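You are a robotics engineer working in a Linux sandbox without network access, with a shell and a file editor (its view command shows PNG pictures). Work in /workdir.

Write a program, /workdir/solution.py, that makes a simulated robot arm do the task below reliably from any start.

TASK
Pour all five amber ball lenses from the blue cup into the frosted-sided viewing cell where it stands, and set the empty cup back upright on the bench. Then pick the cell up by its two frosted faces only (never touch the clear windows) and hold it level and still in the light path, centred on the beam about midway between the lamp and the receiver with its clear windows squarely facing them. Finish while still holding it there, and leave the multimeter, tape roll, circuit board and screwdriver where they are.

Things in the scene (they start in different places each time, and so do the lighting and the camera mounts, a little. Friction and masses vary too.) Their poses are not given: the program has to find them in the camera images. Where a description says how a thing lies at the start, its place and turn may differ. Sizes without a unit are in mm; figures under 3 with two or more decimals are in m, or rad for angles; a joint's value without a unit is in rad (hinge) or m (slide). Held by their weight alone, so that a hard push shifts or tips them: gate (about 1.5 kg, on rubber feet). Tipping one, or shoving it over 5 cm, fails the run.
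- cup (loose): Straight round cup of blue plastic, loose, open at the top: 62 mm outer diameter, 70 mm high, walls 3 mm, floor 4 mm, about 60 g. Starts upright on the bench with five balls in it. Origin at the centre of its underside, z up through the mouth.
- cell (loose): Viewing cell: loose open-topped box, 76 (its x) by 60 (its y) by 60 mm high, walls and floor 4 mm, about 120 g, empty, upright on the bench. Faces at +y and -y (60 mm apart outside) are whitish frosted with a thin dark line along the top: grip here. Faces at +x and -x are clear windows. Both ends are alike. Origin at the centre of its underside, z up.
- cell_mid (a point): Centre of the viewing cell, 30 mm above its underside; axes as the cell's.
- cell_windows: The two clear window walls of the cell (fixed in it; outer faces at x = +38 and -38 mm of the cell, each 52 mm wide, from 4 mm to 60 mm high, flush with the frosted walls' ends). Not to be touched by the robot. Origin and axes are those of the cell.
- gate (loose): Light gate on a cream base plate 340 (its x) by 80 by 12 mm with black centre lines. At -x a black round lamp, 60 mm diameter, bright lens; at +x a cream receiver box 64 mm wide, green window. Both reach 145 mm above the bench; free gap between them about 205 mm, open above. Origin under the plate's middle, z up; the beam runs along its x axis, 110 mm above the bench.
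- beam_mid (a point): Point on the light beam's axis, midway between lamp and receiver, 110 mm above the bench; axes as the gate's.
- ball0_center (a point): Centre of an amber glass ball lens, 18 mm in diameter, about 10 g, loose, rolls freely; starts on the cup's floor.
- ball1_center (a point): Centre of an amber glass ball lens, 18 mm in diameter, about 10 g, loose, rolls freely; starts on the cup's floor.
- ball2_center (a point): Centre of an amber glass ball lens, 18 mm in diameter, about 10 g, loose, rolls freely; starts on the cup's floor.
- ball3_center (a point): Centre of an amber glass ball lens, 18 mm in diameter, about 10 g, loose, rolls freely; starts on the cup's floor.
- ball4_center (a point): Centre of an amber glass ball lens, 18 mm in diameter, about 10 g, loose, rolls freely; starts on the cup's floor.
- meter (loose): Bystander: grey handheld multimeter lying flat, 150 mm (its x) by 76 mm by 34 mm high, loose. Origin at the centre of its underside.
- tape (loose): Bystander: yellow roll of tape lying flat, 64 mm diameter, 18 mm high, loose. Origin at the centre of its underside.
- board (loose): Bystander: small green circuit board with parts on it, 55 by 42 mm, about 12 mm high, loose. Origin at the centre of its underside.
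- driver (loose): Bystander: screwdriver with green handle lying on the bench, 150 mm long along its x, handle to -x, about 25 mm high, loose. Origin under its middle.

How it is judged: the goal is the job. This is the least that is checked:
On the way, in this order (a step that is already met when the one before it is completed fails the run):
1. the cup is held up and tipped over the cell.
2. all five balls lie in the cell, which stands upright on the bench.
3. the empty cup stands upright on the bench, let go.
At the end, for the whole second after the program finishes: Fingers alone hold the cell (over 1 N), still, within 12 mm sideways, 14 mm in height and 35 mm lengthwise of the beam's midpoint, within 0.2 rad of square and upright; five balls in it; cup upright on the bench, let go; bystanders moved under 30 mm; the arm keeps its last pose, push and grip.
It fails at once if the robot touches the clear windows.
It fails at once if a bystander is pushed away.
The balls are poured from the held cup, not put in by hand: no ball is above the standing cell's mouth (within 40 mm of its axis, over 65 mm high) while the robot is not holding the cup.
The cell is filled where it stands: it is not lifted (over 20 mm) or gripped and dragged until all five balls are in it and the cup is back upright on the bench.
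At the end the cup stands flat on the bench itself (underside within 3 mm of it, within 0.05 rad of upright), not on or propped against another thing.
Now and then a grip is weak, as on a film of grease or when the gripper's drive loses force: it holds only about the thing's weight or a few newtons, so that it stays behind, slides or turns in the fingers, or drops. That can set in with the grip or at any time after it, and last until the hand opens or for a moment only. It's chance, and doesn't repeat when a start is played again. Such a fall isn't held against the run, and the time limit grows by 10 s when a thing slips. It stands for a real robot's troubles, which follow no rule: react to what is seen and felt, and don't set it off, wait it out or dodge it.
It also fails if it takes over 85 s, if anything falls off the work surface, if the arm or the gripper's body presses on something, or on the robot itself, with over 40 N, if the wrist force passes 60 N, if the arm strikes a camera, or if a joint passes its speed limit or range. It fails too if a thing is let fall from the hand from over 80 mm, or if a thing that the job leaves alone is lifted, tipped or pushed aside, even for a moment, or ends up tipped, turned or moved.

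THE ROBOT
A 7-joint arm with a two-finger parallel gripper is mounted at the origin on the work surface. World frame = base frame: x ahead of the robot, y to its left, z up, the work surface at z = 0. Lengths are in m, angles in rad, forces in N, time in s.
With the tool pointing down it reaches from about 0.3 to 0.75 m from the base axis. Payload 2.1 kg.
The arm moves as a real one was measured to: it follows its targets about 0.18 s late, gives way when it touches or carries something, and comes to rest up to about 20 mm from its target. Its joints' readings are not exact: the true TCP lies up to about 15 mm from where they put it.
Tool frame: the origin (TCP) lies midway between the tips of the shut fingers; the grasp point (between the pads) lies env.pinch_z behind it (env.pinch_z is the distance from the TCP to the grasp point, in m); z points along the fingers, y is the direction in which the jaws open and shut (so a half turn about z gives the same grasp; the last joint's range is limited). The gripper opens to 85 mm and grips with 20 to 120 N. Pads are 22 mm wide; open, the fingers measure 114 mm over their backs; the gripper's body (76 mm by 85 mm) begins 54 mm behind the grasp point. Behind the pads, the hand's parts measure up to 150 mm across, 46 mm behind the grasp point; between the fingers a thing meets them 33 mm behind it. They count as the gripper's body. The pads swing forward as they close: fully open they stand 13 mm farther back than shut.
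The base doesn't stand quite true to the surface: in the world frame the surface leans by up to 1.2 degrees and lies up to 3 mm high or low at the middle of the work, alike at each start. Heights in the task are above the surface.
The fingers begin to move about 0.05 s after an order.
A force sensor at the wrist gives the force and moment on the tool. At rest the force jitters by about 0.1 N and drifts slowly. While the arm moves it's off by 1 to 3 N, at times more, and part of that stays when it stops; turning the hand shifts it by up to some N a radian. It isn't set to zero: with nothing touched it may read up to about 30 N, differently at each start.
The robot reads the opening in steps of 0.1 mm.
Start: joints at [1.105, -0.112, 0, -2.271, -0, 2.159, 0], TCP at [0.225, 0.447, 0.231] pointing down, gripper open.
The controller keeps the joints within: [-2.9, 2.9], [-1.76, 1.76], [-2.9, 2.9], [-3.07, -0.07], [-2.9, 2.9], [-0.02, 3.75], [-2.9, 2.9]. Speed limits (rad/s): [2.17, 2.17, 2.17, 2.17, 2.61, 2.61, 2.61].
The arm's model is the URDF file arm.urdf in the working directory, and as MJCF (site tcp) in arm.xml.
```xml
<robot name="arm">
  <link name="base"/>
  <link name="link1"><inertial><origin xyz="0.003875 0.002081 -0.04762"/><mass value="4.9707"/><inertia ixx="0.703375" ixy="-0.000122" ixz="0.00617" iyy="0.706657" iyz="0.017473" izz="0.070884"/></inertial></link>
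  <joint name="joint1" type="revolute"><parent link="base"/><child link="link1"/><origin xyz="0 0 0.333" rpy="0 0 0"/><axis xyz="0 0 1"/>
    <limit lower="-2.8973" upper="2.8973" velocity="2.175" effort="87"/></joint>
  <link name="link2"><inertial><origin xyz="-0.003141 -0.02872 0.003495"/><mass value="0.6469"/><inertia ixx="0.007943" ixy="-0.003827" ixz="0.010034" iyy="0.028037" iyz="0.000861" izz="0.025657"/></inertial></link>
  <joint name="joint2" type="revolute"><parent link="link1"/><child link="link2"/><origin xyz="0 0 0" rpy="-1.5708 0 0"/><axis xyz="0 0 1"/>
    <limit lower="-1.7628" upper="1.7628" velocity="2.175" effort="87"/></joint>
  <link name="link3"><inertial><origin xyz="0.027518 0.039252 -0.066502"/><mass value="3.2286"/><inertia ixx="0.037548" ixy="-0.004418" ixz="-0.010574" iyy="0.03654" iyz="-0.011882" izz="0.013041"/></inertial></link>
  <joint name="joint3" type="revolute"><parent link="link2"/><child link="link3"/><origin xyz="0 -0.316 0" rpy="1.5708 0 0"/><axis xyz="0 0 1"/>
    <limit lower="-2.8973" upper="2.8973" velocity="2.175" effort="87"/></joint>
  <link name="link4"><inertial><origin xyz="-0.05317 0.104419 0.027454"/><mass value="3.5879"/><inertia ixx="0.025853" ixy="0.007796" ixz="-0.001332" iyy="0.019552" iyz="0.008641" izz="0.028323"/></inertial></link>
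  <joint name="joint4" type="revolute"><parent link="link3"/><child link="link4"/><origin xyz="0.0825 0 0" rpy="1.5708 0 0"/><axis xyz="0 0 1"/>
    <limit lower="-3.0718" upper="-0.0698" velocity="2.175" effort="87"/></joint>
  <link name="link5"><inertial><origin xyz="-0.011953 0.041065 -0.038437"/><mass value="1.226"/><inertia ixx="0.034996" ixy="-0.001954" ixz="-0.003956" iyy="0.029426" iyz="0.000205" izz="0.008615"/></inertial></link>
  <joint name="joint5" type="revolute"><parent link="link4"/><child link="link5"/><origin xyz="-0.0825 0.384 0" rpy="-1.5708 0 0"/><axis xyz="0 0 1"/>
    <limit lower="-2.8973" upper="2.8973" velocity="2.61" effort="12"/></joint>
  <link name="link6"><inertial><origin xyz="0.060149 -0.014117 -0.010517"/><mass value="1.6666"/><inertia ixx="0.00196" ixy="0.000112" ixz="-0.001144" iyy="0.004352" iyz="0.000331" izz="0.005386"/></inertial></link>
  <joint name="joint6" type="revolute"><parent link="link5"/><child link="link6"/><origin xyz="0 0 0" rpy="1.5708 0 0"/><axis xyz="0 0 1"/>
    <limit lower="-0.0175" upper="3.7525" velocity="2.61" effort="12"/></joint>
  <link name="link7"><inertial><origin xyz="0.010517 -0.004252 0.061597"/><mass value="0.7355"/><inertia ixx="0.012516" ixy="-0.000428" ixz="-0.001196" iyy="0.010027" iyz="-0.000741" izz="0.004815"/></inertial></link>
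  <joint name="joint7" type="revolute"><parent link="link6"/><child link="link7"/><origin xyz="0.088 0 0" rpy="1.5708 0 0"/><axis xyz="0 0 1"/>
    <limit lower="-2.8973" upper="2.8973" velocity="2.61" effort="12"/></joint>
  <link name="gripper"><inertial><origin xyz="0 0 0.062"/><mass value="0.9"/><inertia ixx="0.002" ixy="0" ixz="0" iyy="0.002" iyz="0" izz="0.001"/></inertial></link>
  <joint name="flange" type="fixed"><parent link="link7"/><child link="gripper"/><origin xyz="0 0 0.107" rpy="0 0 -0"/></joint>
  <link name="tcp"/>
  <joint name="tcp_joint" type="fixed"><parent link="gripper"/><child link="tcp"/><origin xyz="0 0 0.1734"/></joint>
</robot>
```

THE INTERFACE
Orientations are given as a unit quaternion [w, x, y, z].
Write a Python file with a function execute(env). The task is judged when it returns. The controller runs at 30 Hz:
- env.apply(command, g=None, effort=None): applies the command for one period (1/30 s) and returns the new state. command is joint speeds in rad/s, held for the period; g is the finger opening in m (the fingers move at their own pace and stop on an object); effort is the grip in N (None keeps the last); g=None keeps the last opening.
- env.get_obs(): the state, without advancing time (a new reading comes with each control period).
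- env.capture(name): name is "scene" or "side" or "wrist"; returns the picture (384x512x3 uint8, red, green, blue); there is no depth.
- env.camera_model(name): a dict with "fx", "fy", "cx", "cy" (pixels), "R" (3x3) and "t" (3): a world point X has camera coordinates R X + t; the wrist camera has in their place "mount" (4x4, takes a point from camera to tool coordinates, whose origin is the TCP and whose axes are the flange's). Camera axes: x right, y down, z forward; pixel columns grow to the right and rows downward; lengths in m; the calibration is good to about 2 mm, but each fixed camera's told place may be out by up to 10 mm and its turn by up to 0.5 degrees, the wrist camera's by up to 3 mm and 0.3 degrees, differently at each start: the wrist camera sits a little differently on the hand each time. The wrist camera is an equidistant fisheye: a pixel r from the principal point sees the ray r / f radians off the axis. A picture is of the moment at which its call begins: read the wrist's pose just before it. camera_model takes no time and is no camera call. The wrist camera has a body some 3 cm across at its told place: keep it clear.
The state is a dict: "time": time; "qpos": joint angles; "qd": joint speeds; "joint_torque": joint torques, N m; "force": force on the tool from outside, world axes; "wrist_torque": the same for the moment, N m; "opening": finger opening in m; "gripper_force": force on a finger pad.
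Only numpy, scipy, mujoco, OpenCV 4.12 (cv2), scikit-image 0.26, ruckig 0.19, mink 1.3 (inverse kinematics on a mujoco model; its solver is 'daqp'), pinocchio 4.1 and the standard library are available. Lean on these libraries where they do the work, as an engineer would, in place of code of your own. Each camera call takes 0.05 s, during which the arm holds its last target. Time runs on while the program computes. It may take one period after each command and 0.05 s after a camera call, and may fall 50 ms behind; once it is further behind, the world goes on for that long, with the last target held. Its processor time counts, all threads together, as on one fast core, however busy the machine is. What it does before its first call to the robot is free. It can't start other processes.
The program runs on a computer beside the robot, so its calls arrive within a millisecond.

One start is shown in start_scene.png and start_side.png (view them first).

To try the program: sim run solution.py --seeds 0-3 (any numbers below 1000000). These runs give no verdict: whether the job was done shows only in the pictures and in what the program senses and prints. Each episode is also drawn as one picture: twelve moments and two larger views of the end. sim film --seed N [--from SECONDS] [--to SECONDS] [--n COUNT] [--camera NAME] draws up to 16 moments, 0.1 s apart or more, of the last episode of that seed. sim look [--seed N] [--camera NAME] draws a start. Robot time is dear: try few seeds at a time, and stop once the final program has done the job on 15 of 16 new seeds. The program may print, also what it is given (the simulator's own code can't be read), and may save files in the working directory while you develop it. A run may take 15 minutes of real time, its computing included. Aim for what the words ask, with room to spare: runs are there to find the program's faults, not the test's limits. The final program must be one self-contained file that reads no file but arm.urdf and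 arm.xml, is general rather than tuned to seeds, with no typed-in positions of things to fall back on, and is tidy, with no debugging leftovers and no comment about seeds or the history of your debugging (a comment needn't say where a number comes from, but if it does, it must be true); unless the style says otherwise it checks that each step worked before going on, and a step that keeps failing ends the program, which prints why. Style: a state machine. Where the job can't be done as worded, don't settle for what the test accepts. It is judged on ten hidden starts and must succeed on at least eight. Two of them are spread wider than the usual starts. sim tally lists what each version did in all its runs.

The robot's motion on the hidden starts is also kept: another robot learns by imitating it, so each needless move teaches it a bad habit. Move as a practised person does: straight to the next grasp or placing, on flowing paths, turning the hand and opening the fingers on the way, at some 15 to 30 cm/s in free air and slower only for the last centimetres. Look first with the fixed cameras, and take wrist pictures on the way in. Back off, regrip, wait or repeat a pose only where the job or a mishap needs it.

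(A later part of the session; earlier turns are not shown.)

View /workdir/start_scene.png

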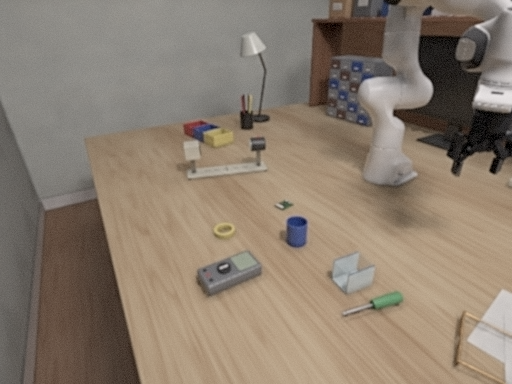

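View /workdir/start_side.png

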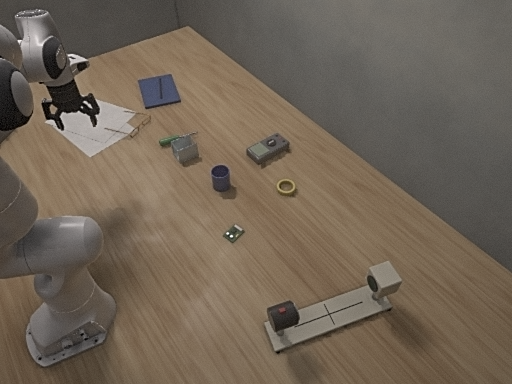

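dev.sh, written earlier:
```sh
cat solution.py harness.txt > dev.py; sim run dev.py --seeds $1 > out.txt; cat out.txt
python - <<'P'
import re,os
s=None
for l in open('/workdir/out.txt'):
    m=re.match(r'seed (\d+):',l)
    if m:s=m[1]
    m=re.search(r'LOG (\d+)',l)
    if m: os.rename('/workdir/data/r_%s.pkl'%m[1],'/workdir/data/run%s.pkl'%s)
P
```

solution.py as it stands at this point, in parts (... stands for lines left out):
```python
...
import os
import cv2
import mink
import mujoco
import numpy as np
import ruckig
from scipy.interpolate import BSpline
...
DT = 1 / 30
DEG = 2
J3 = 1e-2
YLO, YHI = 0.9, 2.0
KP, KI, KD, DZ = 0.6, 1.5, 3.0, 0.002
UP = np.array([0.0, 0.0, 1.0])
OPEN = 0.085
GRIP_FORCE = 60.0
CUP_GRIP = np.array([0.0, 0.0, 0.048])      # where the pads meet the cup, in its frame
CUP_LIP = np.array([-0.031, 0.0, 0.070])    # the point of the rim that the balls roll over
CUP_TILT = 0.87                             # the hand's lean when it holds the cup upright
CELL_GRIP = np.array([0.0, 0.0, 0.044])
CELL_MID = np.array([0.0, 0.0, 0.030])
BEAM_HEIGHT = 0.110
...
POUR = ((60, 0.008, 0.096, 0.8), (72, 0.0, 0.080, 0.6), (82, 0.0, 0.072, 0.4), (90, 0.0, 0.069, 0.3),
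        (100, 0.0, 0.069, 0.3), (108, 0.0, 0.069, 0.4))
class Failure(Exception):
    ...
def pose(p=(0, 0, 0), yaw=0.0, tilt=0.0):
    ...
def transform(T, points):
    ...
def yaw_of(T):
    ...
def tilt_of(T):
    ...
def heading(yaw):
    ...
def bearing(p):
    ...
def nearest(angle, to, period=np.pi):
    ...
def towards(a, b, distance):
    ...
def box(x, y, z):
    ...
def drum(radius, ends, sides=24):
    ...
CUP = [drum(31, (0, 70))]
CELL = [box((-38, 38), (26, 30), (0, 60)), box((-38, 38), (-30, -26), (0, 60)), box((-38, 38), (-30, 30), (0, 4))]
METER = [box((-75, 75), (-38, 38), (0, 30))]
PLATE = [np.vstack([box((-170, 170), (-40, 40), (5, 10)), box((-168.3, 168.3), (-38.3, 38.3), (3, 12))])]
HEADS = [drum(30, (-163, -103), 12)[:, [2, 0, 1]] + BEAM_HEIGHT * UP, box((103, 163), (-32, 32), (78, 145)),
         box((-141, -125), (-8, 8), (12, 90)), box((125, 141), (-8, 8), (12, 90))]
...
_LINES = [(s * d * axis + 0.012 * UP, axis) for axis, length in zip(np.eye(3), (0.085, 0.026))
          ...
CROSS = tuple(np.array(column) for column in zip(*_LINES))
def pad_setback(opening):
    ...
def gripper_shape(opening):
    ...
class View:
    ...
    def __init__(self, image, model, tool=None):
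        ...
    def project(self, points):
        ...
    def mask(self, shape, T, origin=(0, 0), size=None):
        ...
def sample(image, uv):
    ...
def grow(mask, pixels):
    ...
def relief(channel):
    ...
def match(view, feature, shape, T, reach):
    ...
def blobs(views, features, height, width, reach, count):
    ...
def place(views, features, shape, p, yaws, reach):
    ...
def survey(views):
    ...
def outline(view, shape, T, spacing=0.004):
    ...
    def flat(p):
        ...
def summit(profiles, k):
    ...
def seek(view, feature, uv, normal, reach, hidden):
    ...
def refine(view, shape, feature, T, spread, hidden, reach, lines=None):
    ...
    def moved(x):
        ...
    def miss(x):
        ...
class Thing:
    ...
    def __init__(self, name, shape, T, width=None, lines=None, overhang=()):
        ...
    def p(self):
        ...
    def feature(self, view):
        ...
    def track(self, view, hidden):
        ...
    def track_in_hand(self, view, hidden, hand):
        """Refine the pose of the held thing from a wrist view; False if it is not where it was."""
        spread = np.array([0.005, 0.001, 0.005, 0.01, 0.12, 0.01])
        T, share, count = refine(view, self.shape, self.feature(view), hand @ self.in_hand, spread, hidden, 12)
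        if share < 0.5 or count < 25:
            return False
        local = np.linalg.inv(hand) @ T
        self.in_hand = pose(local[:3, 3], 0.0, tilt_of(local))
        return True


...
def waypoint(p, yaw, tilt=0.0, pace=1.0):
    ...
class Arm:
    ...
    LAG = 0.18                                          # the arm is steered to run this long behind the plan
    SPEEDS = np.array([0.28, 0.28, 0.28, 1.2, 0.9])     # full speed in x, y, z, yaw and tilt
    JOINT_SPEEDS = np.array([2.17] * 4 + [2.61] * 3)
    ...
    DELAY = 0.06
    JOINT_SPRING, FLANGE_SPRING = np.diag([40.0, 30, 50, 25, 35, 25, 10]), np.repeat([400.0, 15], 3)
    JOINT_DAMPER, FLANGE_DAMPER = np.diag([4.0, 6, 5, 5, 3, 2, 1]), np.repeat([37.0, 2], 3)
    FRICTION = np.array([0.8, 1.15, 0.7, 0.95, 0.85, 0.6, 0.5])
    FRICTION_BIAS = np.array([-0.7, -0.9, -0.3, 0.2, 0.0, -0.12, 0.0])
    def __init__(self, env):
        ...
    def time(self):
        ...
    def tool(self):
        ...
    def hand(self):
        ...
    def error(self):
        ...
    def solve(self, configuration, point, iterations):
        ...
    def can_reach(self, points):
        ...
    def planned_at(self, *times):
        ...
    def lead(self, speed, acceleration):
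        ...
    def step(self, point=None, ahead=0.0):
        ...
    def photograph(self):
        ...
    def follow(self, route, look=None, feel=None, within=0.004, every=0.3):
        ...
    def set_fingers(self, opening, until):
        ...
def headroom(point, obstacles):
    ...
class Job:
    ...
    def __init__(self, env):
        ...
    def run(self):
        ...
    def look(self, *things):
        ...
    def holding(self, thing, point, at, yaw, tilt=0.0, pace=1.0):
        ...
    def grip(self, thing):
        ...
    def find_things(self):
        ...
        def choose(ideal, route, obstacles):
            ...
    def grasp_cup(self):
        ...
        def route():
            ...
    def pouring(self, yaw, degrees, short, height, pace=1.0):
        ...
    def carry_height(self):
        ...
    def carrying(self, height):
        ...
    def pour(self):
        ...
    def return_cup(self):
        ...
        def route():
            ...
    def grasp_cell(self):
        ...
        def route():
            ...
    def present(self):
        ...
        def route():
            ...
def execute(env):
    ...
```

```bash
cd /workdir; sed -i 's/KP, KI, KD, DZ = .*/KP, KI, KD, DZ = 0.4, 1.5, 4.0, 0.0015/; s/share < 0.5 or count < 25/share < 0.5 or count < 125/' solution.py; bash dev.sh 0-3; python show.py 0 0 99
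```

View /workdir/w.png

View /workdir/m.png

```text
seed 0: ran (24.7 s, 0.15 s of it while the program computed)
  peaks (forces smoothed over 0.04 s; joint_speed as a share of its limit): {'wrist_N': 4.74, 'joint_speed': 0.61}
  printed:
      0.0 s  find_things
    [ 92.40818544 102.40818544  98.04831383]
      0.2 s  grasp_cup
      4.3 s  pour
     10.2 s  return_cup
     14.8 s  grasp_cell
     18.9 s  present
    LOG 218165579
seed 1: ran (23.34 s, 0.19 s of it while the program computed)
  peaks (forces smoothed over 0.04 s; joint_speed as a share of its limit): {'wrist_N': 9.09, 'joint_speed': 0.66}
  printed:
      0.0 s  find_things
    [78.40782459 96.32523843 96.32523843]
      0.2 s  grasp_cup
      4.0 s  pour
      9.5 s  return_cup
     14.3 s  grasp_cell
     18.2 s  present
    LOG 218163020
seed 2: ran (24.86 s, 0.14 s of it while the program computed)
  peaks (forces smoothed over 0.04 s; joint_speed as a share of its limit): {'wrist_N': 8.72, 'joint_speed': 0.57}
  printed:
      0.0 s  find_things
    [ 64.64094751 105.78312712 103.69907633]
      0.2 s  grasp_cup
      4.1 s  pour
      9.7 s  return_cup
     15.0 s  grasp_cell
     19.2 s  present
    LOG 218191294
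seed 3: ran (21.98 s, 0.22 s of it while the program computed)
  peaks (forces smoothed over 0.04 s; joint_speed as a share of its limit): {'wrist_N': 5.69, 'joint_speed': 0.59}
  printed:
      0.0 s  find_things
    [79.29004622 89.29004622 89.29004622]
      0.2 s  grasp_cup
      3.9 s  pour
      9.2 s  return_cup
     13.2 s  grasp_cell
     16.9 s  present
    LOG 218161833
seed 0 drawn, picture: /workdir/pics/film_51_0.png
seed 1 drawn, picture: /workdir/pics/film_51_1.png
seed 2 drawn, picture: /workdir/pics/film_51_2.png
seed 3 drawn, picture: /workdir/pics/film_51_3.png
4 run
0.5 
0.8 
1.2  cell 0.96 45 |cell [538.1 377.8  11.6] 4.9
1.6  cell 0.00 0
2.0  cup 0.99 83 |cup [663.5  10.9   7.5] -91.0
2.4  cup 0.93 78 |cup [664.1  12.4   5.9] -91.2
2.8  cup 0.86 72 |cup [663.8  13.4   3.8] -91.2
3.1  cup 0.65 55 |cup [662.1  15.9   5.4] -91.2
3.5  cup 0.75 46 |cup [660.3  15.3   4.9] -91.3
3.9  cup 0.68 34
4.5  cup 0.96 25 |H False [ 39.5   0.  -27.7] -54.5
4.9  cup 0.89 24 |H False [ 39.5   0.  -27.7] -54.5
5.2  cup 0.88 23 |H False [ 39.5   0.  -27.7] -54.5
5.6  cup 0.88 23 |H False [ 39.5   0.  -27.7] -54.5
6.0  cup 0.96 25 |H False [ 39.5   0.  -27.7] -54.5
6.4  cup 0.92 24 cell 0.00 0 |H False [ 39.5   0.  -27.7] -54.5
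6.8  cup 0.58 15 cell 0.78 49 |H False [ 39.5   0.  -27.7] -54.5 |cell [535.3 384.2  19.8] 4.9
7.2  cup 0.92 24 cell 0.50 59 |H False [ 39.5   0.  -27.7] -54.5
7.5  cup 0.92 24 cell 0.37 38 |H False [ 39.5   0.  -27.7] -54.5
7.9  cup 0.85 22 cell 0.24 23 |H False [ 39.5   0.  -27.7] -54.5
8.3  cup 0.85 23 cell 0.30 28 |H False [ 39.5   0.  -27.7] -54.5
8.7  cup 0.89 24 cell 0.21 18 |H False [ 39.5   0.  -27.7] -54.5
9.1  cup 0.96 25 cell 0.41 35 |H False [ 39.5   0.  -27.7] -54.5
9.5  cup 0.92 24 cell 0.69 53 |H False [ 39.5   0.  -27.7] -54.5 |cell [528.9 372.1   8.4] 4.6
9.9  cup 0.88 23 cell 0.74 57 |H False [ 39.5   0.  -27.7] -54.5 |cell [528.9 371.8   7.9] 4.7
10.2  cup 0.88 23 cell 0.73 55 |H False [ 39.5   0.  -27.7] -54.5 |cell [529.1 371.8   7.8] 4.8
10.4  cup 0.89 24 cell 0.72 54 |H False [ 39.5   0.  -27.7] -54.5 |cell [529.  371.8   7.8] 4.8
10.8  cup 1.00 26 cell 0.80 66 |H False [ 39.5   0.  -27.7] -54.5 |cell [529.3 372.1   8.3] 4.7
11.2  cup 0.76 22 cell 0.77 72 |H False [ 39.5   0.  -27.7] -54.5 |cell [530.6 374.3   9.5] 4.7
11.6  cup 0.79 23 cell 0.61 62 |H False [ 39.5   0.  -27.7] -54.5 |cell [530.9 378.4   8.3] 5.0
11.9  cup 0.96 26 cell 0.58 68 |H False [ 39.5   0.  -27.7] -54.5 |cell [531.9 379.9   9.3] 4.8
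12.3  cup 0.59 16 cell 0.67 33 |H False [ 39.5   0.  -27.7] -54.5
12.8  cup 1.00 27 cell 0.00 0 |H False [ 39.5   0.  -27.7] -54.5
13.2  cup 0.96 26 |H False [ 39.5   0.  -27.7] -54.5
13.6  cup 0.85 23 |H False [ 39.5   0.  -27.7] -54.5
13.9  cup 0.86 25 |H False [ 39.5   0.  -27.7] -54.5
14.3  cup 0.90 26 |H False [ 39.5   0.  -27.7] -54.5
15.0  cup 0.73 37 |cup [660.6  15.2   3.2] -91.3
15.4  cup 1.00 44 |cup [661.2  14.9   3.3] -91.5
15.8  cup 1.00 77 |cup [663.3  13.5   4. ] -91.4
16.2  cup 0.89 72 |cup [664.8  11.3   4.6] -91.4
16.6  cup 0.86 72 cell 0.00 0 |cup [665.5   9.6   5.8] -91.5
17.0  cup 0.99 80 cell 0.97 32 |cup [664.3   7.3   6.4] -91.5
17.4  cell 0.81 46 |cell [536.3 375.1  11.9] 4.9
17.8  cell 0.88 100 |cell [535.  375.   10.1] 4.8
18.1  cell 0.83 96 |cell [533.8 375.8  10.2] 4.9
18.5  cell 0.74 67 |cell [533.5 376.    9.9] 5.1
19.1  cell 0.81 56 |H False [ -1.5   0.  -44.6] 0.0
19.5  cell 0.93 64 |H False [ -1.5   0.  -44.6] 0.0
19.9  cell 0.88 61 |H False [ -1.5   0.  -44.6] 0.0
20.2  cell 0.94 65 |H False [ -1.5   0.  -44.6] 0.0
20.6  cell 0.94 65 |H False [ -1.5   0.  -44.6] 0.0
21.0  cell 0.91 63 |H False [ -1.5   0.  -44.6] 0.0
21.4  cell 0.84 58 gate 0.92 170 |H False [ -1.5   0.  -44.6] 0.0 |gate [ 460.8 -352.9    6.5] -18.8
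21.8  cell 0.86 59 gate 0.91 166 |H False [ -1.5   0.  -44.6] 0.0 |gate [ 461.1 -356.6    4.3] -18.2
22.2  cell 0.59 41 gate 1.00 115 |H False [ -1.5   0.  -44.6] 0.0 |gate [ 462.3 -356.8    3.1] -18.0
22.6  cell 0.62 43 gate 1.00 63 |H False [ -1.5   0.  -44.6] 0.0 |gate [ 462.3 -356.7    0.8] -17.7
23.2  cell 0.55 38 gate 1.00 60 |H False [ -1.5   0.  -44.6] 0.0 |gate [ 462.4 -356.6    0.3] -17.7
```

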